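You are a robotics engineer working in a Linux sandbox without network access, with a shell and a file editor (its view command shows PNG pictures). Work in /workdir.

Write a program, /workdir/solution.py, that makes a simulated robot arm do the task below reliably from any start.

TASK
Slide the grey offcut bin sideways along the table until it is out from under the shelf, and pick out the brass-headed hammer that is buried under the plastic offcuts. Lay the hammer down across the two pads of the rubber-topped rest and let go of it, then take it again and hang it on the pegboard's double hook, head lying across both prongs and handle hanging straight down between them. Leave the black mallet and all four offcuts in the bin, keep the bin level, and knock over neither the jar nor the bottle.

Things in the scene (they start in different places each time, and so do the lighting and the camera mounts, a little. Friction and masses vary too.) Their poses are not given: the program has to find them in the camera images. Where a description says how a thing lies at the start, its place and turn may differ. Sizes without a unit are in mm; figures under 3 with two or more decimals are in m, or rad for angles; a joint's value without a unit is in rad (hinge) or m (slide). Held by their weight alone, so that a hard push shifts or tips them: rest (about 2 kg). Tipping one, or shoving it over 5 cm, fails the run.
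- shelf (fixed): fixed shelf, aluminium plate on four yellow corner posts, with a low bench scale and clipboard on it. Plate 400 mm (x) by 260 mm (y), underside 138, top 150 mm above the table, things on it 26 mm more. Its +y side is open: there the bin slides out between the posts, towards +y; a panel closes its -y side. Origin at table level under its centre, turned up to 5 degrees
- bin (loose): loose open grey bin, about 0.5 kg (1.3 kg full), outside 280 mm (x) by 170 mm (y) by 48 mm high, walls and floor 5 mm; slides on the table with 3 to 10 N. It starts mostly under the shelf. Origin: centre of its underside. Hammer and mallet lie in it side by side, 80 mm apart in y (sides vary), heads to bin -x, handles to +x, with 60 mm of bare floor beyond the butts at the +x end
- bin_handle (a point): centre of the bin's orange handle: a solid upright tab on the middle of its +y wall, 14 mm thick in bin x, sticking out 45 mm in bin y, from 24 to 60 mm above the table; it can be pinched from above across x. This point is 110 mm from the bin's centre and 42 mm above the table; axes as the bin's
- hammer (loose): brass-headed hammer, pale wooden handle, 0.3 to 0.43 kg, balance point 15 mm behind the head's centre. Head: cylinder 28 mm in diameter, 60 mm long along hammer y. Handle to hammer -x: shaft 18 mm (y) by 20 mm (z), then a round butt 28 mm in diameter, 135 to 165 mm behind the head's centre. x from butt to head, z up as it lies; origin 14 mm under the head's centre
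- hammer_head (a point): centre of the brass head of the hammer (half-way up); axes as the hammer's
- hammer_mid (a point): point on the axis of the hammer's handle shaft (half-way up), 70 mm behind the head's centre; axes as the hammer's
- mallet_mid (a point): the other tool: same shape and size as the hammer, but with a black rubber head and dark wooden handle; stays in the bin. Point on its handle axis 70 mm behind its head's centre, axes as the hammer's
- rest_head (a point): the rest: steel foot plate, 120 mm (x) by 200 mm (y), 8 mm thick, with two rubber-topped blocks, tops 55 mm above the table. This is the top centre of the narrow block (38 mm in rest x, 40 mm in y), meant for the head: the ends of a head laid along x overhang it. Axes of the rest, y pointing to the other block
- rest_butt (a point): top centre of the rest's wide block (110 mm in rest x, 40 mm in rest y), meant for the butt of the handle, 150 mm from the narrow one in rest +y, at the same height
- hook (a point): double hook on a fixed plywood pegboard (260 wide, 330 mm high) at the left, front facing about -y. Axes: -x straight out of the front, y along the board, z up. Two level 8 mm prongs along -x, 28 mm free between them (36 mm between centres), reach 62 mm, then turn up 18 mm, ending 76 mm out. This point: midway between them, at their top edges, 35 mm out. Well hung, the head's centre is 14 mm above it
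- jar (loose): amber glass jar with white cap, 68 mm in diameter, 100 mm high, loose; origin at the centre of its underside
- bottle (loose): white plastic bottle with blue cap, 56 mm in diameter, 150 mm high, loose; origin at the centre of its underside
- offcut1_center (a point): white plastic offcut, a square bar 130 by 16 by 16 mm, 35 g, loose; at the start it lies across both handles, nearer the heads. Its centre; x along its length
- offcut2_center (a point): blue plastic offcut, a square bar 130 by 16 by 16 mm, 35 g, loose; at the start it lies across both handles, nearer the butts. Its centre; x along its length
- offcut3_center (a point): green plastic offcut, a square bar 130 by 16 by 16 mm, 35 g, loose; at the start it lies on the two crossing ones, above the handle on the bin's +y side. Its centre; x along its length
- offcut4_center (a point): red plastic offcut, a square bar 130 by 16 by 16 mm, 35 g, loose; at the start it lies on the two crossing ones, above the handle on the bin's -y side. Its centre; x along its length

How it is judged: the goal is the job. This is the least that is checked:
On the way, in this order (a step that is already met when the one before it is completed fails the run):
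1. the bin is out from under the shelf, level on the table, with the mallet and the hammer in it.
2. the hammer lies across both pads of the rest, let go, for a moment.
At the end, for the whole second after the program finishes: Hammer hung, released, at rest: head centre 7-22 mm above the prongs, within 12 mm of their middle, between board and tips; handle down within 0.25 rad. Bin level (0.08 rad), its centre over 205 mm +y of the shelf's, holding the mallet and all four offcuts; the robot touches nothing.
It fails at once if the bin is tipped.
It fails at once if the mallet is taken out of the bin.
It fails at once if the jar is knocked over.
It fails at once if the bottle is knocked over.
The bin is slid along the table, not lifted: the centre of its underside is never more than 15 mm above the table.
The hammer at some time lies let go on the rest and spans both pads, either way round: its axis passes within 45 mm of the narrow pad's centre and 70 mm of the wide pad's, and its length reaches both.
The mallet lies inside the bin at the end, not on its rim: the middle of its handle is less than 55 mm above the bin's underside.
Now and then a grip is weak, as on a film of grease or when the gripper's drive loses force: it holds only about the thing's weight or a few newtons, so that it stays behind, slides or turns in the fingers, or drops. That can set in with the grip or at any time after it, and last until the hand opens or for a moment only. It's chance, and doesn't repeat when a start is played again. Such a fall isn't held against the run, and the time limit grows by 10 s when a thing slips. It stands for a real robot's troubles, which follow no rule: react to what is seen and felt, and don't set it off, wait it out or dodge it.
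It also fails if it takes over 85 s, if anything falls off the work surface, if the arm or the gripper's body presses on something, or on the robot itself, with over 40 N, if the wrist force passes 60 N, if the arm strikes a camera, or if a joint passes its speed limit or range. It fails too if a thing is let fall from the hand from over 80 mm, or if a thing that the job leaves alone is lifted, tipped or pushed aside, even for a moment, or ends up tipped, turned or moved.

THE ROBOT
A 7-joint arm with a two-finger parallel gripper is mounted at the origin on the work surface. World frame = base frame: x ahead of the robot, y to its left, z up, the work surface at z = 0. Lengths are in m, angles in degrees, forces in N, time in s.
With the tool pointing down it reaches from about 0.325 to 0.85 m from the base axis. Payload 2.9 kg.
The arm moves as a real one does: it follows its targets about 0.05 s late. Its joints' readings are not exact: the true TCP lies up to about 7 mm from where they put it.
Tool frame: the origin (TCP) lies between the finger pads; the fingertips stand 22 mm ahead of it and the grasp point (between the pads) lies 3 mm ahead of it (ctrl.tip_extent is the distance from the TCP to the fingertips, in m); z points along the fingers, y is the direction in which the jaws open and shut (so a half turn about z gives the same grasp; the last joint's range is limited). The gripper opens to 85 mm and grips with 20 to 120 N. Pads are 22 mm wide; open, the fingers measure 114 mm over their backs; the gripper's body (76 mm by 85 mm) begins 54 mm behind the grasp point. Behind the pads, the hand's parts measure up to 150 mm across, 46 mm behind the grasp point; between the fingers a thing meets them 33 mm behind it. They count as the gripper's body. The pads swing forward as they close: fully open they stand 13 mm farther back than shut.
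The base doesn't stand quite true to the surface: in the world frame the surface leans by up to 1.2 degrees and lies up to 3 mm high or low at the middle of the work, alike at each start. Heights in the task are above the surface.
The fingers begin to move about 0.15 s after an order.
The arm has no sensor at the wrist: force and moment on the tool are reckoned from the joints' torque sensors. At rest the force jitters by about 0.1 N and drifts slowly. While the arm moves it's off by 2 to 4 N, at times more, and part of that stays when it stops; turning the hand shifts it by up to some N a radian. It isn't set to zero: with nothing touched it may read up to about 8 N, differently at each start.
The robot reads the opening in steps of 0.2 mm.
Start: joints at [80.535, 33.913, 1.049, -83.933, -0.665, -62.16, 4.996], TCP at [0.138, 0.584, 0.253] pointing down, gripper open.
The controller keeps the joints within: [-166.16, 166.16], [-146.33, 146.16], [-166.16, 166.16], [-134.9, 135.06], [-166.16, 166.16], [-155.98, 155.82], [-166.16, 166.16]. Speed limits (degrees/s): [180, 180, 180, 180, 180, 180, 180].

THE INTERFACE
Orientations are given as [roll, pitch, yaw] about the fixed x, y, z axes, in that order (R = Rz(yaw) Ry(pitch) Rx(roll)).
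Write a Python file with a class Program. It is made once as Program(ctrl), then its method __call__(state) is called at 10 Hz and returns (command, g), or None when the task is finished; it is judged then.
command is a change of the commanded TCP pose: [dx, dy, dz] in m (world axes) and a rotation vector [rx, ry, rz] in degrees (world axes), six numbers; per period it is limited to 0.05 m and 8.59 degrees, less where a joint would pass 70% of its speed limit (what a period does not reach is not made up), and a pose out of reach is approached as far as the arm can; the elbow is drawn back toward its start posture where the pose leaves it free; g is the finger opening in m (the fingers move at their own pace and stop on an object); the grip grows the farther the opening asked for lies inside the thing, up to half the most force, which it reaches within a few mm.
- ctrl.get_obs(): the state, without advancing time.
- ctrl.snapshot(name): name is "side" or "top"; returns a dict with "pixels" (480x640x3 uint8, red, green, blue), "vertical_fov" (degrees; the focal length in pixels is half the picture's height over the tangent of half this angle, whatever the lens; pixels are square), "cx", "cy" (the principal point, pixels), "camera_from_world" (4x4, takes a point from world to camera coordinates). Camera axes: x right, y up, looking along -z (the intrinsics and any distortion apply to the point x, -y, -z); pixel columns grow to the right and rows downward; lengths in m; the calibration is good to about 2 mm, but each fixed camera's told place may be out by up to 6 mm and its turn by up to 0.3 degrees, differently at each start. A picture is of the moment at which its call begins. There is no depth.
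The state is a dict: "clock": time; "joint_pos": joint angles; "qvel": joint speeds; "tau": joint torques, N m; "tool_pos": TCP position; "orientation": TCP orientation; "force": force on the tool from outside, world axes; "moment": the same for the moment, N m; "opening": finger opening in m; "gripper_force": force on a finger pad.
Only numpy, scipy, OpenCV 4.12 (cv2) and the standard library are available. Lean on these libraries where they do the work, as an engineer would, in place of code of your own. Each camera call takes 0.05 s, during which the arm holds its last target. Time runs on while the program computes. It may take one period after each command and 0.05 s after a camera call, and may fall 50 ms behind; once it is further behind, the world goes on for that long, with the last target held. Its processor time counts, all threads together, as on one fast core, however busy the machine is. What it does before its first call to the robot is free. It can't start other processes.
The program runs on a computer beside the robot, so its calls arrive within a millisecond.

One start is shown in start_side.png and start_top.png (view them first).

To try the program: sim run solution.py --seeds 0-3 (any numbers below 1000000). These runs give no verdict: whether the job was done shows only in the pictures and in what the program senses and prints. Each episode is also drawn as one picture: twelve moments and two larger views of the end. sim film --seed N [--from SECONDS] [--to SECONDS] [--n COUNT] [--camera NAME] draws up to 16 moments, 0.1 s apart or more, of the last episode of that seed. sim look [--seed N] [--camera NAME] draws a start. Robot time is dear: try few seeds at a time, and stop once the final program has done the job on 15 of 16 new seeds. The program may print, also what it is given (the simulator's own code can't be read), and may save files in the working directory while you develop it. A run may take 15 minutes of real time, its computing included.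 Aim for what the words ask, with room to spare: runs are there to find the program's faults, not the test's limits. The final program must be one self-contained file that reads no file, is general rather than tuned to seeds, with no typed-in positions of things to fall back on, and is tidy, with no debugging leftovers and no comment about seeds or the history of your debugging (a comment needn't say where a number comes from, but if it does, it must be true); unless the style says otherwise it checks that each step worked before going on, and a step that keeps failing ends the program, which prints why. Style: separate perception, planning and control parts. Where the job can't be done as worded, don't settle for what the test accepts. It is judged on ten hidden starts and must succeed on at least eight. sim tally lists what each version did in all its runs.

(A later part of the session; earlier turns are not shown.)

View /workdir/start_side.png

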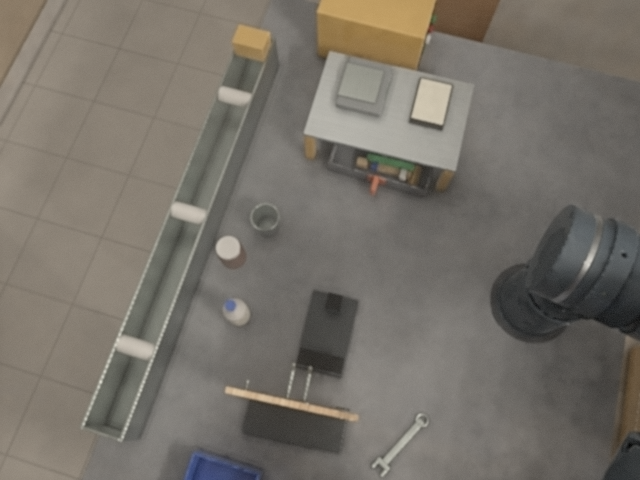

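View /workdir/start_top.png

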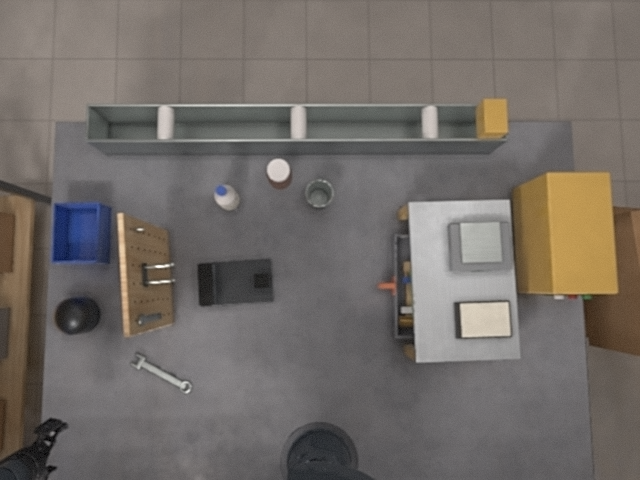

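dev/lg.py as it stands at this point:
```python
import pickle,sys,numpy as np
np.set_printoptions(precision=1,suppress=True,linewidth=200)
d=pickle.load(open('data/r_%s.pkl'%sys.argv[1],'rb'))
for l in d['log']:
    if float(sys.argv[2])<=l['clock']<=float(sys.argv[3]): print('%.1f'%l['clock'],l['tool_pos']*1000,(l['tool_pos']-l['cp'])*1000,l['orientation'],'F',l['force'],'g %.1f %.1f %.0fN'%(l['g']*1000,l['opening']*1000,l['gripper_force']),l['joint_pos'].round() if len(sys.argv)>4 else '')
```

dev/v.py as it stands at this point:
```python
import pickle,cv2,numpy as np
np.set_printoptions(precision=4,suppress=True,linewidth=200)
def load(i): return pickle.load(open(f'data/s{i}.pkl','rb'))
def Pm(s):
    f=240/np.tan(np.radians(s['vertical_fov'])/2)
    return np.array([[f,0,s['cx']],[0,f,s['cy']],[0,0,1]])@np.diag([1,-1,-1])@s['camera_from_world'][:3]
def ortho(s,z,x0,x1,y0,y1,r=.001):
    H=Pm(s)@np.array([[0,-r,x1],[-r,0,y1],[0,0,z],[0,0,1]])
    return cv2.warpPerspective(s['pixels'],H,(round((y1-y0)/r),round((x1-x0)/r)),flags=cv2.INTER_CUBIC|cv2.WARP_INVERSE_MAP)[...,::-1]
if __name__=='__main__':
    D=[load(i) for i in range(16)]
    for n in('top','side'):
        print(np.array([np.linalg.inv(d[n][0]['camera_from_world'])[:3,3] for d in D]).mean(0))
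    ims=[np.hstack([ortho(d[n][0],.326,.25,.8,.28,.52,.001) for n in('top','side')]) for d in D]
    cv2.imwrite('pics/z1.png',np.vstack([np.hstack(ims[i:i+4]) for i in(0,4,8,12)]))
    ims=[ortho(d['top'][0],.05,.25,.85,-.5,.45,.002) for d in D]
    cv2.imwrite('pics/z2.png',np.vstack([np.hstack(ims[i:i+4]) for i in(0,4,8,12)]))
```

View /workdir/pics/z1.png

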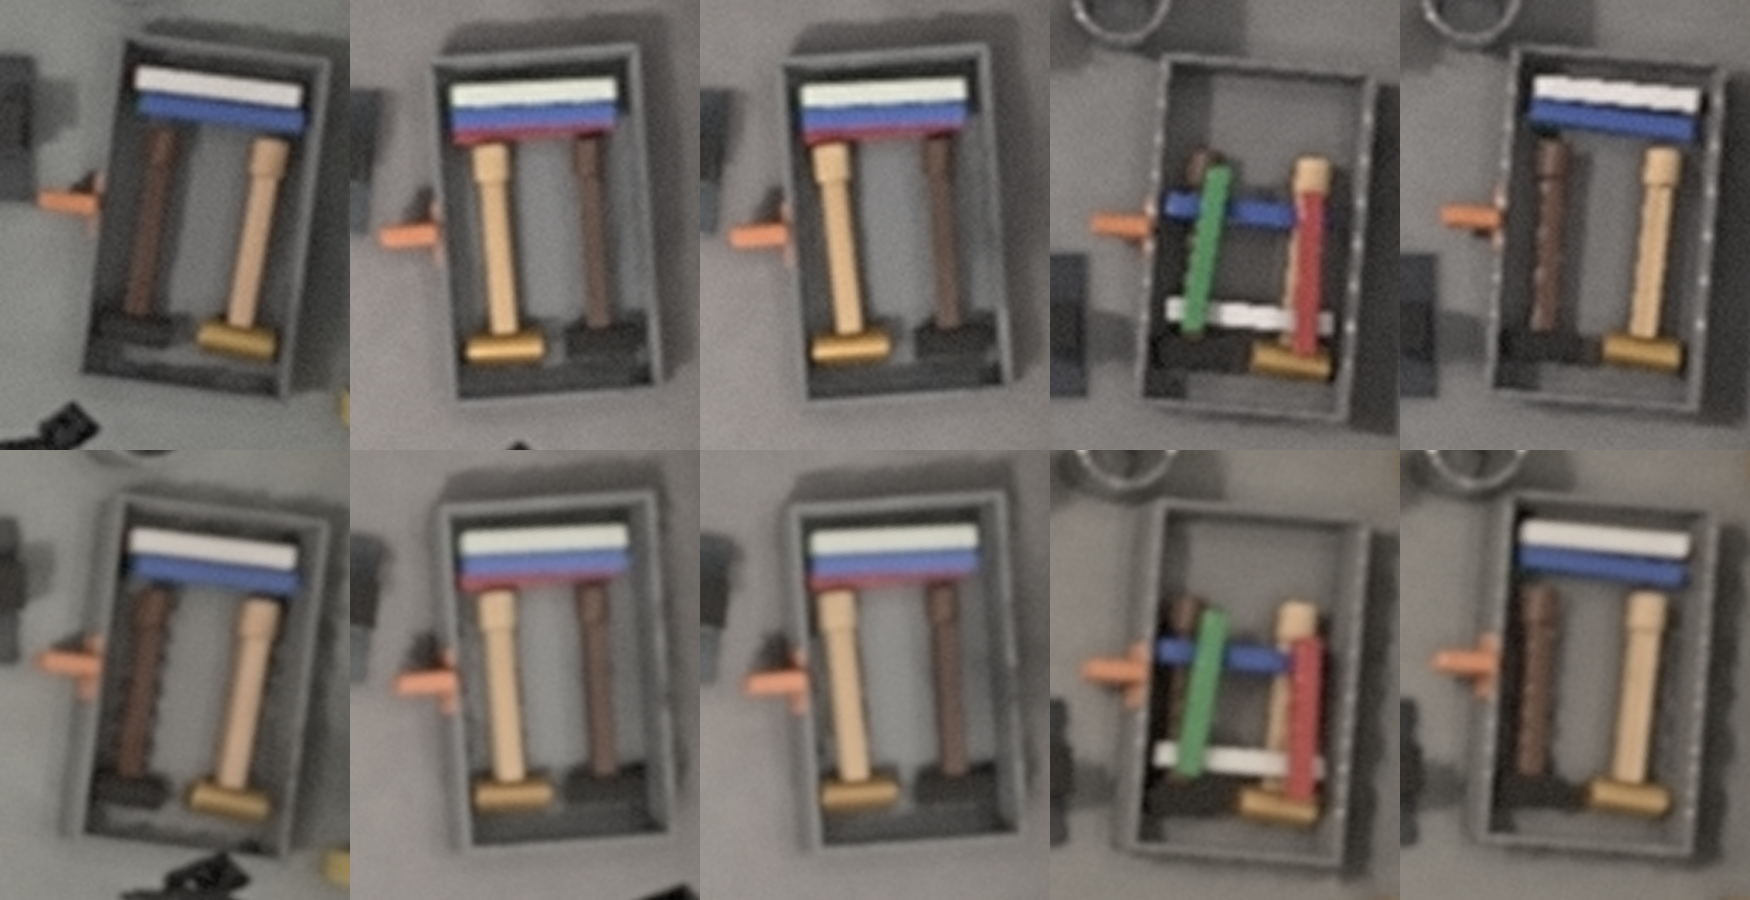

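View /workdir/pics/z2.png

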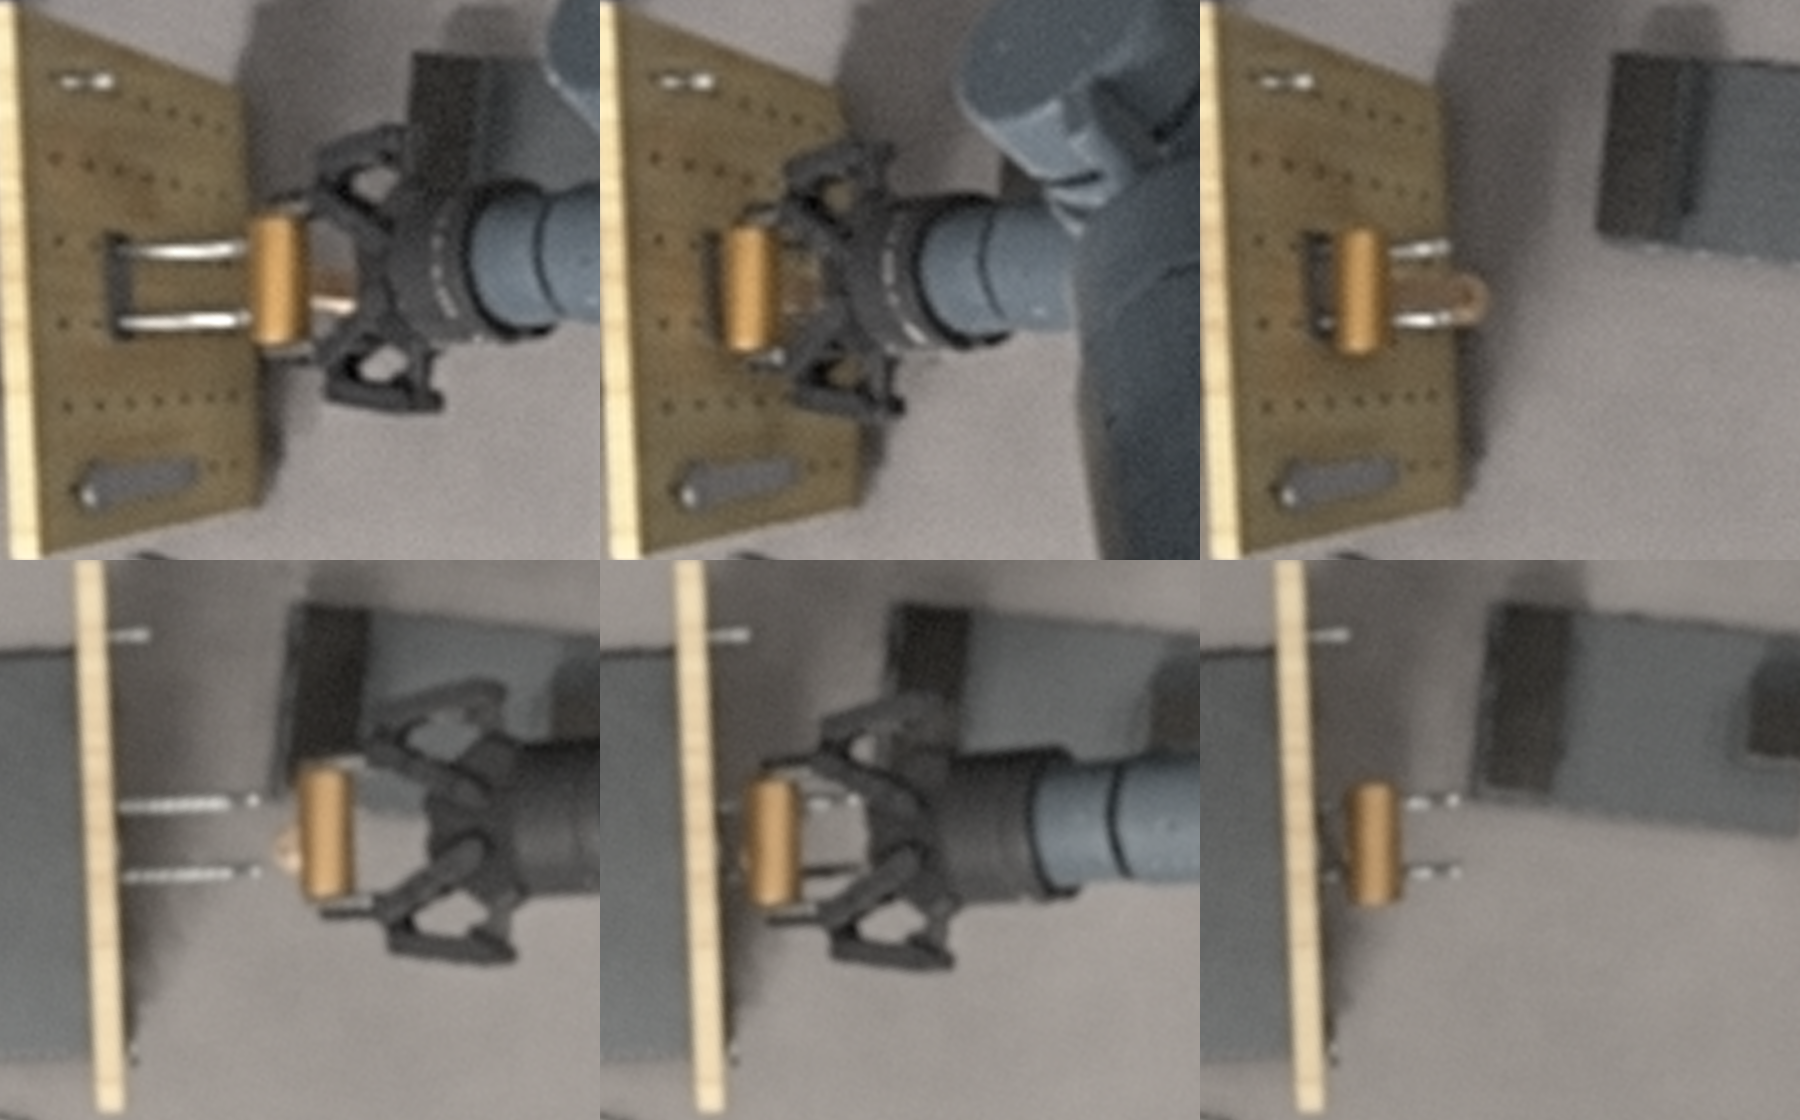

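```bash
cd /workdir; cat > dev/sat.py <<'E'
import pickle,sys,numpy as np
np.set_printoptions(precision=0,suppress=True,linewidth=200)
for i in sys.argv[1:]:
  d=pickle.load(open('data/r_%s.pkl'%i,'rb')); print(i)
  for l in d['log']:
    if np.abs(l['qvel']).max()>108 or l['joint_pos'][3]<-132: print('%.1f'%l['clock'],l['tool_pos']*1000,l['orientation'],l['joint_pos'],l['qvel'])
E
python3 dev/sat.py 1645083 0094664 0134889 | head -50;  python3 dev/lg.py 0134889 0 3.6 q
```

```text
1645083
0094664
48.0 [342.  67. 235.] [-179.   -7.   56.] [  26.   13.  -15. -122.   14.  -42.  -54.] [ -66.   37.   34.   13.   65.   36. -125.]
48.1 [371.  78. 214.] [-178.  -11.   60.] [  19.   16.  -11. -121.   21.  -39.  -67.] [ -73.   36.   47.   15.   65.   23. -126.]
48.2 [400.  89. 194.] [-178.  -15.   65.] [  11.   20.   -5. -119.   27.  -37.  -80.] [ -77.   38.   55.   22.   60.    9. -124.]
0134889
51.3 [334.  48. 228.] [-178.  -10.   -7.] [  31.    8.  -13. -132.   -1.  -30.   25.] [ -15.   16.   -0.   -8.   19.   44. -102.]
51.4 [344.  46. 218.] [-178.  -12.    1.] [  29.   10.  -13. -133.    2.  -26.   14.] [ -26.   16.    6.   -5.   31.   41. -118.]
51.5 [355.  46. 207.] [-179.  -13.    8.] [  26.   11.  -11. -134.    6.  -22.    1.] [ -39.   13.   22.   -3.   42.   32. -125.]
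51.6 [364.  47. 198.] [-179.  -15.   15.] [  21.   12.   -9. -134.   10.  -20.  -11.] [ -55.    7.   35.   -1.   50.   17. -126.]
51.7 [372.  48. 191.] [-179.  -16.   20.] [  15.   13.   -5. -134.   15.  -18.  -24.] [ -70.    3.   47.    0.   55.    5. -126.]
51.8 [380.  49. 184.] [-178.  -17.   25.] [   7.   13.    1. -134.   21.  -18.  -36.] [ -81.    3.   57.    0.   55.    0. -126.]
51.9 [389.  49. 178.] [-178.  -19.   30.] [  -1.   14.    7. -134.   26.  -18.  -49.] [ -84.    7.   59.    1.   50.   -4. -126.]
52.0 [393.  48. 169.] [-177.  -20.   35.] [  -9.   15.   12. -134.   31.  -20.  -61.] [ -77.   16.   52.    5.   42.  -18. -126.]
52.1 [402.  48. 160.] [-176.  -21.   42.] [ -16.   17.   17. -133.   34.  -21.  -74.] [ -71.   27.   48.   17.   27.  -22. -126.]
55.6 [391.  46. 184.] [-179.  -19.   61.] [  -4.   18.    1. -124.   32.  -34.  -90.] [ 82. -47. -47. -22. -54.  11. 125.]
55.7 [371.  47. 202.] [-180.  -16.   57.] [   4.   14.   -3. -126.   26.  -34.  -77.] [ 76. -31. -39. -11. -61.   1. 126.]
55.8 [358.  47. 216.] [180. -13.  54.] [  11.   12.   -6. -127.   20.  -34.  -65.] [ 70. -23. -33.  -6. -62. -10. 126.]
55.9 [339.  48. 229.] [180. -10.  50.] [  18.    9.   -9. -128.   14.  -36.  -52.] [ 65. -23. -26.  -4. -60. -31. 126.]
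56.0 [321.  49. 243.] [180.  -7.  47.] [  24.    7.  -11. -128.    8.  -40.  -40.] [ 59. -26. -15.  -2. -56. -39. 126.]
56.8 [308.  49. 240.] [-180.   -6.   49.] [  26.    7.  -13. -128.    8.  -41.  -41.] [ -53.   30.    2.    4.   59.   31. -123.]
56.9 [323.  49. 224.] [-179.   -8.   52.] [  20.   10.  -12. -128.   14.  -38.  -54.] [ -62.   29.   23.    9.   60.   19. -126.]
57.0 [339.  51. 209.] [-178.  -11.   56.] [  14.   13.   -9. -127.   20.  -37.  -66.] [ -68.   29.   32.   12.   58.    8. -126.]
57.1 [357.  53. 195.] [-177.  -14.   60.] [   7.   16.   -5. -125.   26.  -36.  -79.] [ -75.   34.   39.   18.   53.    1. -126.]
57.2 [383.  52. 177.] [-177.  -18.   65.] [  -1.   20.   -1. -123.   30.  -37.  -92.] [ -81.   47.   48.   32.   42.  -12. -126.]
60.5 [383.  51. 187.] [-177.  -17.   62.] [   3.   20.   -5. -121.   31.  -38.  -89.] [ 86. -46. -50. -23. -48.  12. 125.]
60.6 [363.  52. 206.] [-178.  -14.   58.] [  11.   16.  -10. -123.   26.  -38.  -77.] [ 81. -29. -43. -11. -55.   1. 126.]
60.7 [348.  52. 220.] [-179.  -11.   54.] [  19.   14.  -14. -124.   20.  -38.  -64.] [ 77. -21. -37.  -4. -56. -10. 126.]
60.8 [329.  53. 234.] [-179.   -8.   50.] [  27.   12.  -17. -124.   15.  -40.  -51.] [ 73. -21. -31.  -2. -54. -31. 126.]
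60.9 [310.  54. 249.] [-179.   -5.   46.] [  34.    9.  -20. -125.   10.  -43.  -39.] [ 68. -23. -23.  -0. -51. -38. 126.]
61.7 [302.  54. 248.] [-179.   -4.   47.] [  35.    9.  -21. -125.   10.  -44.  -40.] [ -64.   27.   18.    1.   55.   36. -123.]
61.8 [316.  55. 229.] [-178.   -7.   51.] [  28.   12.  -19. -125.   15.  -41.  -52.] [ -72.   27.   30.    1.   57.   23. -126.]
61.9 [330.  56. 212.] [-177.   -9.   55.] [  21.   15.  -15. -124.   21.  -39.  -65.] [ -77.   26.   38.    9.   56.   11. -126.]
62.0 [349.  58. 197.] [-176.  -13.   59.] [  13.   18.  -11. -123.   26.  -39.  -78.] [ -81.   31.   45.   16.   51.    0. -126.]
62.1 [374.  58. 179.] [-176.  -16.   64.] [   5.   21.   -6. -121.   31.  -39.  -90.] [ -85.   43.   51.   28.   42.   -3. -126.]
65.3 [398.  55. 166.] [-174.  -19.   65.] [  -1.   25.   -3. -118.   34.  -41.  -97.] [ 84. -54. -52. -35. -34.  20. 114.]
65.4 [373.  57. 191.] [-176.  -16.   61.] [   7.   20.   -8. -121.   30.  -39.  -85.] [ 86. -42. -49. -20. -49.   7. 125.]
65.5 [354.  57. 209.] [-177.  -12.   57.] [  16.   16.  -13. -123.   25.  -39.  -72.] [ 82. -28. -43.  -9. -54.   0. 126.]
65.6 [338.  58. 224.] [-178.   -9.   53.] [  24.   14.  -17. -123.   19.  -40.  -60.] [ 77. -21. -37.  -3. -54. -22. 126.]
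65.7 [318.  59. 239.] [-178.   -6.   49.] [  31.   12.  -20. -124.   14.  -43.  -47.] [ 73. -21. -30.   0. -51. -35. 126.]
65.8 [297.  59. 254.] [-178.   -3.   44.] [  38.   10.  -23. -124.    9.  -47.  -35.] [ 68. -24. -22.  -0. -47. -45. 126.]
66.6 [291.  60. 256.] [-178.   -2.   46.] [  39.   10.  -23. -124.    9.  -47.  -36.] [ -63.   27.   16.    1.   50.   41. -123.]
66.7 [308.  60. 237.] [-177.   -5.   50.] [  33.   12.  -21. -124.   14.  -44.  -48.] [ -71.   27.   28.    1.   53.   27. -126.]
66.8 [325.  62. 220.] [-176.   -8.   54.] [  25.   15.  -18. -123.   19.  -42.  -61.] [ -76.   26.   37.    8.   53.   16. -126.]
66.9 [344.  63. 204.] [-175.  -11.   59.] [  17.   18.  -14. -122.   25.  -41.  -73.] [ -81.   30.   44.   14.   50.    3. -126.]
67.0 [368.  64. 186.] [-175.  -15.   63.] [   9.   21.   -9. -120.   29.  -41.  -86.] [ -85.   40.   50.   25.   43.    1. -126.]
67.1 [395.  62. 165.] [-174.  -19.   68.] [   1.   26.   -4. -117.   33.  -41.  -98.] [ -76.   49.   51.   34.   26.  -20. -110.]
0.0 [136.  579.7 244.8] [ 0.   0.  -0.8] [-180.     1.    76.8] F [-0.1 -0.2 -2.8] g 85.0 85.4 0N [ 81.  35.   1. -84.  -1. -62.   5.]
0.2 [136.2 579.8 245. ] [ 0.2  0.1 -2.3] [-180.     0.9   76.7] F [-0.2 -1.4 -3.2] g 85.0 85.4 0N [ 81.  34.   1. -84.  -1. -62.   5.]
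0.3 [135.9 580.  245.1] [-0.1  0.2 -3.8] [-180.     0.9   76.8] F [-0.3 -0.9 -3.3] g 85.0 85.0 0N [ 81.  34.   1. -84.  -1. -62.   5.]
0.4 [136.4 581.3 248.1] [ 0.4  1.5 -1.7] [-179.9    0.7   76.7] F [ 0.2 -0.5 -2.4] g 85.0 85.0 0N [ 81.  34.   1. -84.  -1. -62.   5.]
0.5 [136.5 583.  254. ] [0.5 3.3 4.2] [-179.9    0.3   76.8] F [-0.5 -0.7 -2. ] g 85.0 85.0 0N [ 81.  34.   1. -84.  -1. -63.   5.]
0.7 [136.7 584.  257.5] [0.7 4.2 7.7] [-179.9    0.    76.8] F [ 0.9  0.  -2.8] g 85.0 85.0 0N [ 81.  34.   1. -84.  -1. -63.   5.]
0.8 [136.8 583.8 257.5] [0.8 4.1 7.7] [-179.9    0.1   76.7] F [ 1.1 -0.2 -2.9] g 85.0 85.0 0N [ 81.  34.   1. -84.  -1. -63.   5.]
0.9 [136.7 584.  257.7] [-1.8  6.2 -0.2] [-179.9    0.    76.8] F [ 0.6 -0.3 -2.8] g 45.0 85.0 0N [ 81.  34.   1. -84.  -1. -63.   5.]
1.0 [136.8 583.9 258.3] [-7.  24.8 -0.3] [-179.9   -0.    76.8] F [-0.  -0.1 -3.3] g 45.0 85.0 0N [ 81.  34.   1. -84.  -1. -63.   5.]
1.1 [139.1 573.8 260.4] [-13.5  45.8   0.7] [179.9   0.3  77.5] F [-1.7  1.4 -1.4] g 45.0 79.3 0N [ 80.  33.   1. -85.  -1. -63.   4.]
1.2 [147.8 546.5 260.8] [-15.4  55.8  -0.1] [179.6   1.3  77.9] F [-0.2  1.4 -2.5] g 45.0 65.8 0N [ 80.  31.  -0. -88.  -0. -62.   2.]
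1.3 [158.2 511.9 263.3] [-15.6  58.6   1.1] [179.6   1.9  78.3] F [ 0.1  0.2 -2.7] g 45.0 51.2 0N [ 79.  28.  -2. -92.   0. -61.  -1.]
1.4 [169.8 473.5 266.4] [-14.6  57.5   2.9] [179.5   2.6  78.6] F [ 0.8 -1.1 -2.7] g 45.0 45.0 0N [ 78.  26.  -3. -96.   1. -60.  -4.]
1.5 [180.6 436.3 268.6] [-14.3  57.7   3.8] [179.5   3.4  79.1] F [ 0.3 -0.3 -2.5] g 45.0 45.0 0N [  77.   23.   -4. -100.    1.  -60.   -7.]
1.6 [191.4 399.2 270. ] [-14.1  57.9   3.9] [179.5   4.2  79.6] F [-0.2  0.1 -2.9] g 45.0 45.0 0N [  76.   21.   -6. -104.    1.  -59.  -10.]
1.7 [201.6 362.  271.1] [-14.5  58.1   3.8] [179.6   5.   80. ] F [-0.6 -0.8 -3. ] g 45.0 45.0 0N [  75.   19.   -8. -107.    1.  -59.  -13.]
1.8 [210.9 325.3 272.1] [-15.8  58.7   3.4] [179.8   5.7  80.3] F [ 0.2 -0.4 -3.2] g 45.0 45.0 0N [  73.   17.   -9. -110.    1.  -58.  -17.]
1.9 [221.4 288.2 273.4] [-15.9  58.9   3.4] [179.8   6.5  80.8] F [ 0.8  0.5 -2.4] g 45.0 45.0 0N [  71.   15.  -11. -113.    1.  -58.  -21.]
2.0 [232.4 250.9 274.7] [-15.4  59.    3.5] [179.8   7.2  81.3] F [-0.5 -0.  -2.2] g 45.0 45.0 0N [  69.   14.  -13. -115.   -0.  -58.  -25.]
2.1 [243.4 213.6 276. ] [-15.1  59.1   3.5] [179.8   8.   81.7] F [-0.5  0.1 -3.3] g 45.0 45.0 0N [  67.   13.  -15. -117.   -1.  -58.  -29.]
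2.2 [254.3 176.3 277.3] [-14.8  59.1   3.5] [179.8   8.8  82.2] F [ 0.3 -0.2 -2.6] g 45.0 45.0 0N [  64.   12.  -17. -119.   -2.  -57.  -34.]
2.3 [265.2 139.  278.5] [-16.3  57.2   5.4] [179.8   9.6  82.7] F [ 0.  -0.6 -2.4] g 45.0 45.0 0N [  61.   11.  -19. -120.   -3.  -57.  -38.]
2.4 [276.8 102.6 279.3] [-22.2  51.1  11.9] [179.8  10.3  83.1] F [ 0.2 -0.9 -2.9] g 45.0 45.0 0N [  58.   11.  -21. -121.   -5.  -56.  -44.]
2.5 [292.   70.2 279. ] [-30.7  42.8  23.7] [179.4  10.4  83.4] F [-0.8 -1.2 -1.7] g 45.0 45.0 0N [  53.   11.  -23. -121.   -5.  -55.  -50.]
2.6 [308.3  40.2 269.6] [-42.2  32.7  30.8] [179.6  11.   83.7] F [-2.1 -1.1 -1.7] g 45.0 45.0 0N [  48.   13.  -24. -121.   -5.  -52.  -56.]
2.7 [334.7  15.8 255.7] [-45.   26.7  34.7] [179.5  11.6  83.8] F [-1.9 -0.6 -1. ] g 45.0 45.0 0N [  42.   17.  -24. -120.   -5.  -49.  -62.]
2.8 [363.5  -4.6 238. ] [-45.4  24.9  34.7] [179.7  12.   83.5] F [-0.7  0.8 -3.3] g 45.0 45.0 0N [  36.   22.  -23. -117.   -4.  -46.  -66.]
2.9 [392.7 -22.8 219.5] [-45.3  25.2  34. ] [179.8  12.1  83.6] F [-0.3 -0.4 -3.1] g 45.0 45.0 0N [  30.   26.  -21. -115.   -4.  -44.  -70.]
3.0 [421.9 -41.3 201.9] [-45.3  25.2  34.2] [179.9  12.2  83.6] F [-0.9 -0.5 -2.7] g 45.0 45.0 0N [  25.   30.  -19. -112.   -4.  -42.  -73.]
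3.1 [451.1 -59.2 184.5] [-45.2  25.8  34.5] [179.8  12.2  83.5] F [-0.7 -0.5 -2.2] g 45.0 45.0 0N [  20.   33.  -18. -109.   -4.  -41.  -76.]
3.2 [479.9 -76.3 166.6] [-45.6  27.2  34.4] [179.9  12.   83.3] F [-0.6  0.  -1.8] g 45.0 45.0 0N [  16.   37.  -16. -106.   -4.  -41.  -78.]
3.3 [509.3 -94.7 149. ] [-41.8  25.3  33.2] [179.9  12.   83.3] F [-1.2 -0.7 -2.3] g 45.0 45.0 0N [  12.   40.  -14. -102.   -4.  -41.  -79.]
3.4 [ 538.6 -112.9  131.5] [-29.7  18.6  28.5] [179.7  12.   83.3] F [-0.2  0.3 -2.5] g 45.0 45.0 0N [  9.  44. -13. -98.  -5. -41. -80.]
3.5 [ 562.6 -127.8  115.6] [-13.3   9.5  22.2] [179.4  12.   83.2] F [ 1.9 -1.4 -2.6] g 45.0 45.0 0N [  6.  46. -12. -94.  -6. -40. -81.]
3.6 [ 575.2 -137.   103.5] [-1.8  2.9 18.7] [179.5  12.1  83.2] F [ 2.1 -0.1 -2.2] g 45.0 45.0 0N [  5.  48. -11. -92.  -6. -40. -81.]
```

```bash
cd /workdir; cat > dev/drift.py <<'E'
import pickle,sys,numpy as np
np.set_printoptions(precision=1,suppress=True,linewidth=200)
for i in sys.argv[1:]:
  L=pickle.load(open('data/r_%s.pkl'%i,'rb'))['log']; print(i); last=-9
  for k in range(4,len(L)-1):
    if np.abs(L[k-1]['cp']-L[k-4]['cp']).max()<1e-6 and np.abs(L[k]['cp']-L[k-1]['cp']).max()>1e-6: print('  %.1f'%L[k]['clock'],(L[k]['tool_pos']-L[k-1]['cp'])*1000,end='')
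  print()
E
python3 dev/drift.py 1645083 0094664 0134889; python3 dev/lg.py 0134889 7.2 9.6 q;python3 dev/lg.py 0094664 4.9 7.4 q
```

```text
1645083
  0.8 [0.7 4.1 7.8]  4.8 [ 0.8  1.3 -0.1]  7.3 [1.2 0.7 1.4]  11.5 [0.9 0.1 0.4]  14.9 [1.4 0.  1.2]  18.4 [2.7 0.1 1. ]  21.7 [2.  0.1 1.1]  24.5 [ 2.3 -0.3  1. ]  27.4 [ 1.2 -0.5  0.6]  29.9 [0.9 2.  0.3]  32.3 [1.  0.1 0.4]
0094664
  0.8 [0.7 4.1 7.8]  4.8 [1.4 1.1 0.4]  7.4 [-0.2 -1.6 -0.3]  11.5 [0.9 0.  0.4]  14.9 [1.4 0.1 1.3]  18.4 [2.4 0.1 1.1]  21.7 [1.8 0.3 1.1]  24.5 [2.3 0.  1. ]  27.4 [1.1 0.1 0.5]  29.9 [-0.1 -0.1  0.7]  32.3 [0.9 0.1 0.3]  36.9 [ 0.5 -0.7 -0.4]  37.5 [1.  0.1 0.5]  42.3 [1.2 0.3 0.9]  45.6 [2.1 0.4 1.6]  50.1 [-1.4 -0.9  3.5]  53.3 [-2.2  1.3  3.7]  56.8 [-1.9 -0.1  2.8]
0134889
  0.9 [0.7 4.3 7.9]  5.1 [ 0.4 -0.6  0.7]  7.6 [ 1.2 -4.  -5.2]  12.1 [ 0.9 -0.1  0.1]  15.5 [ 1.2 -0.   0.3]  19.0 [ 0.9 -0.1  0.1]  22.3 [ 1.4 -0.1  1.1]  25.1 [ 1.  -0.   0.1]  28.0 [ 0.6 -0.  -0.6]  30.5 [ 1.2 -0.3  1. ]  32.9 [ 1.1 -0.1  0.2]  38.1 [ 2.3 -0.5  1.1]  41.6 [2.3 0.3 1.2]  46.7 [ 1.6 -0.1  0.7]  48.9 [ 0.3 -0.7 -1.4]  54.4 [-17.8   0.4  14.8]  59.3 [-25.8   6.5  15.6]  64.2 [-34.5  11.8  18.6]
7.3 [564.6  32.2  43.1] [  2.  -11.1  -1.7] [179.7  12.4  85.7] F [ -2.3 -10.   30. ] g 28.0 13.2 60N [ 21.  54. -10. -94.  -6. -37. -66.]
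7.4 [564.7  32.3  43. ] [  2.  -11.1  -1.8] [179.8  12.5  85.7] F [ -2.8 -10.2  29.6] g 28.0 13.2 60N [ 21.  54. -10. -94.  -6. -37. -66.]
7.5 [564.   35.4  40.7] [ 1.4 -8.  -4.1] [179.9  12.2  85.8] F [-1.6  1.  -3.5] g 28.0 19.0 0N [ 21.  54. -10. -94.  -6. -37. -66.]
7.6 [563.9  39.4  39.5] [ 1.2 -4.7 -8.4] [179.9  12.   86.1] F [-0.3 -0.1 -1.6] g 28.0 27.9 0N [ 22.  54. -10. -94.  -6. -37. -66.]
7.7 [562.4  38.5  40.2] [ -0.5  -7.6 -17.2] [-179.9   12.1   85.9] F [-0.2 -1.6 -5.2] g 28.0 27.9 0N [ 21.  54. -10. -94.  -6. -37. -66.]
7.8 [561.2  41.5  47.4] [ -1.9  -7.9 -25.9] [-179.7   12.1   86.1] F [-0.7 -0.4 -3.2] g 28.0 27.9 0N [ 22.  53. -10. -94.  -6. -38. -66.]
7.9 [559.4  44.7  61.4] [ -3.9  -8.1 -27.8] [-179.6   12.2   86.1] F [-0.7 -1.1 -3.7] g 28.0 27.9 0N [ 22.  51. -10. -94.  -6. -40. -66.]
8.0 [561.2  49.5  80.9] [ -2.2  -5.3 -17.8] [-179.9   12.    86.1] F [-0.5  0.  -1.3] g 28.0 27.9 0N [ 23.  50. -10. -94.  -6. -41. -66.]
8.1 [563.3  53.2  97.1] [-0.1 -2.3 -4.8] [179.8  11.9  86. ] F [ 0.1  1.4 -0.5] g 28.0 27.9 0N [ 23.  48. -10. -93.  -6. -43. -66.]
8.2 [564.8  55.5 104.1] [ 6.4  0.2 -1. ] [179.7  11.8  86.1] F [-0.3 -0.4 -1.6] g 28.0 27.9 0N [ 23.  48. -10. -93.  -6. -44. -65.]
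8.3 [563.6  55.7 104. ] [ 20.5   0.9 -10.8] [179.8  11.9  85.9] F [-1.7 -0.8 -4.2] g 28.0 27.9 0N [ 23.  47. -10. -93.  -6. -44. -65.]
8.4 [557.1  57.9 107.3] [ 39.4   4.1 -23.6] [179.8  11.5  84.9] F [ 1.5 -0.  -3.5] g 28.0 27.9 0N [ 23.  47. -10. -94.  -6. -44. -64.]
8.5 [534.6  58.8 118. ] [ 47.3   6.  -32.4] [180.   10.6  82. ] F [ 2.8 -0.5 -4.3] g 28.0 27.9 0N [ 24.  44. -10. -97.  -4. -44. -63.]
8.6 [507.6  56.9 138.2] [ 50.9   5.1 -31.5] [179.6   9.3  77.8] F [ 0.5 -0.2 -3.3] g 28.0 27.9 0N [  25.   41.  -12. -100.   -1.  -44.  -61.]
8.7 [477.6  55.7 160.6] [ 51.3   5.  -28.5] [179.4   7.9  73.2] F [ 0.4  0.2 -2.8] g 28.0 27.9 0N [  26.   37.  -13. -104.    1.  -44.  -59.]
8.8 [447.3  54.3 181.3] [ 51.6   4.7 -27.3] [179.4   6.5  68.7] F [-0.4 -1.4 -3.2] g 28.0 27.9 0N [  28.   32.  -15. -107.    3.  -45.  -56.]
8.9 [416.9  52.9 201. ] [ 51.6   4.3 -26.9] [179.3   5.1  64.2] F [ 0.2 -1.3 -3.2] g 28.0 27.9 0N [  30.   28.  -17. -110.    5.  -45.  -53.]
9.0 [386.3  51.4 220.6] [ 51.5   3.9 -26.7] [179.3   3.8  59.6] F [-0.6 -1.2 -3. ] g 28.0 27.9 0N [  32.   24.  -19. -113.    6.  -46.  -50.]
9.1 [355.6  49.9 240.2] [ 46.2   3.2 -23.2] [179.3   2.5  55.1] F [ 0.1 -1.1 -2.5] g 28.0 27.9 0N [  35.   19.  -22. -116.    7.  -47.  -45.]
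9.2 [326.1  50.  258.8] [ 32.1   3.8 -14.3] [179.5   0.9  50.7] F [-1.  -3.  -2.1] g 28.0 27.9 0N [  39.   14.  -24. -119.    7.  -49.  -39.]
9.3 [304.5  50.1 273.3] [15.5  4.1 -3.1] [179.8  -0.5  47.7] F [-1.7 -2.5 -2.5] g 28.0 27.9 0N [  43.   10.  -26. -120.    6.  -50.  -35.]
9.4 [294.4  50.2 281. ] [0.9 7.5 7.8] [179.9  -1.3  46.4] F [-1.5 -1.3 -0.4] g 42.0 27.9 0N [  45.    8.  -27. -121.    5.  -51.  -32.]
4.9 [551.3 -77.2  43.3] [ 4.  -4.2 -0.1] [179.9  11.8  93.6] F [1.2 0.8 6.3] g 7.0 13.2 61N [  11.   52.  -11. -100.   -6.  -29.  -84.]
5.0 [551.1 -77.2  43.3] [  7.3 -11.6  -0.5] [179.8  11.9  93.6] F [ 4.4 -1.4  6.3] g 7.0 13.2 61N [  12.   52.  -12. -100.   -6.  -29.  -84.]
5.1 [548.4 -75.1  43.2] [  9.2 -19.   -0.8] [179.9  12.1  94. ] F [ 6.6 -6.3 15. ] g 7.0 13.2 61N [  12.   52.  -12. -100.   -6.  -29.  -84.]
5.2 [544.1 -68.9  42.8] [  9.8 -22.5  -1.3] [180.   12.3  94.8] F [ 6.5 -9.3 28.2] g 7.0 13.2 63N [  13.   52.  -12. -101.   -6.  -28.  -84.]
5.3 [539.2 -60.5  42.7] [ 10.2 -23.6  -1.5] [-179.9   12.4   95.6] F [  4.6 -11.1  31.3] g 7.0 13.2 64N [  14.   52.  -12. -102.   -6.  -28.  -84.]
5.4 [533.9 -50.4  42.8] [ 10.5 -22.9  -1.4] [-179.9   12.4   96.7] F [  5.3 -11.   32. ] g 7.0 13.2 64N [  16.   51.  -13. -103.   -6.  -27.  -84.]
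5.5 [528.5 -40.6  42.9] [ 10.5 -22.6  -1.4] [-179.9   12.3   97.8] F [  5.  -10.5  29.7] g 7.0 13.2 64N [  17.   51.  -13. -104.   -6.  -26.  -84.]
5.6 [523. -31.  43.] [  9.6 -22.8  -1.4] [-179.9   12.3   99.1] F [ 3.  -9.1 29. ] g 7.0 13.2 63N [  18.   51.  -13. -105.   -5.  -26.  -84.]
5.7 [517.7 -21.2  43. ] [  7.9 -23.3  -1.4] [-179.9   12.3  100.2] F [  4.2 -10.7  29.2] g 7.0 13.2 63N [  20.   50.  -13. -106.   -5.  -25.  -84.]
5.8 [513.3 -11.3  43.1] [  5.7 -23.9  -1.4] [-179.8   12.3  101.2] F [  4.  -11.   28.1] g 7.0 13.2 63N [  21.   50.  -13. -106.   -5.  -25.  -84.]
5.9 [510.2  -1.   43.1] [  4.3 -24.3  -1.4] [-179.8   12.3  101.6] F [ 1.9 -9.6 29.3] g 7.0 13.2 63N [  22.   50.  -13. -107.   -5.  -25.  -83.]
6.0 [509.    9.7  43.2] [  5.1 -24.2  -1.4] [-180.    12.3  101.8] F [  1.1 -11.1  28.4] g 7.0 13.2 63N [  24.   50.  -14. -107.   -5.  -25.  -83.]
6.1 [507.9  21.1  43.4] [  6.5 -23.5  -1.3] [179.8  12.2 102. ] F [ 2.2 -9.5 26.3] g 7.0 13.2 63N [  25.   50.  -14. -107.   -4.  -25.  -82.]
6.2 [506.3  32.3  43.5] [  6.9 -23.   -1.3] [179.6  12.2 102.1] F [ 2.5 -8.4 25.8] g 7.0 13.2 63N [  26.   50.  -14. -107.   -4.  -25.  -81.]
6.3 [502.8  43.   43.6] [  5.3 -22.9  -1.2] [179.7  12.1 102. ] F [ 4.2 -7.7 23.5] g 7.0 13.2 63N [  28.   50.  -14. -107.   -3.  -25.  -80.]
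6.4 [499.1  53.5  43.8] [  4.2 -22.8  -1.1] [179.8  12.1 101.5] F [ 2.5 -7.5 18.9] g 7.0 13.2 62N [  29.   50.  -14. -107.   -3.  -26.  -79.]
6.5 [496.7  66.2  44. ] [  4.9 -20.4  -0.9] [179.7  11.9 100.5] F [ 3.4 -4.3  3.7] g 7.0 13.2 60N [  30.   50.  -14. -106.   -2.  -26.  -77.]
6.6 [494.2  78.2  44. ] [  5.3 -18.8  -1. ] [179.7  11.8  99.2] F [ 3.9 -2.9  2.2] g 7.0 13.2 60N [  32.   50.  -14. -106.   -1.  -27.  -76.]
6.7 [491.2  88.1  44.1] [  4.1 -17.8  -1. ] [179.7  11.8  97.6] F [ 2.3 -4.   3.3] g 7.0 13.2 60N [  33.   51.  -14. -105.   -1.  -28.  -74.]
6.8 [488.8  97.9  44.1] [  2.5 -13.3  -1. ] [179.7  11.8  96. ] F [ 3.9 -2.9  4.5] g 7.0 13.2 60N [  34.   51.  -15. -104.    0.  -29.  -72.]
6.9 [487.4 105.7  44.1] [ 1.4 -7.3 -1. ] [179.8  11.8  94.9] F [ 3.3 -2.8  1.1] g 7.0 13.2 60N [  35.   51.  -15. -104.    0.  -30.  -70.]
7.0 [486.6 111.1  44.1] [ 0.5 -2.  -1. ] [179.9  11.8  94.2] F [ 3.1 -1.  -2.5] g 7.0 13.2 59N [  36.   51.  -15. -103.    1.  -31.  -69.]
7.1 [486.5 112.3  44.4] [ 0.4 -0.8 -0.7] [179.9  11.9  94.1] F [ 2.3 -2.4 -5.1] g 28.0 13.2 59N [  36.   51.  -15. -103.    1.  -31.  -69.]
7.2 [486.5 112.3  44.4] [ 0.4 -0.8 -0.7] [179.9  11.9  94. ] F [ 3.  -1.9 -5.2] g 28.0 13.2 59N [  36.   51.  -15. -103.    1.  -31.  -69.]
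7.3 [485.8 111.9  44.7] [-0.2 -1.2 -0.5] [180.   11.9  93.8] F [ 1.4 -0.9 -0.1] g 28.0 19.0 0N [  36.   51.  -15. -103.    1.  -31.  -68.]
7.4 [485.9 111.5  44.8] [-0.1 -2.3 -3.5] [-180.    12.    93.8] F [ 1.2 -0.7  0.6] g 28.0 27.9 0N [  36.   51.  -15. -103.    1.  -31.  -68.]
```

```bash
cd /workdir; cat > dev/t7.py <<'E'
import sys,time,pickle,glob; sys.path.insert(0,'dev')
from full import *
from v import ortho
np.set_printoptions(precision=1,suppress=True,linewidth=200)
S=[[pickle.load(open(f'data/s{i}.pkl','rb'))[n][0] for n in('top','side')] for i in range(16)]
cv2.imwrite('pics/z1.png',np.vstack([np.hstack([ortho(s[k],0,-.14,.16,-.16,.16,.001) for s in S[:5]]+[np.mean([ortho(s[k],0,-.14,.16,-.16,.16,.001) for s in S],0).astype('uint8')]) for k in(0,1)]))
E
python3 dev/t7.py
```

View /workdir/pics/z1.png

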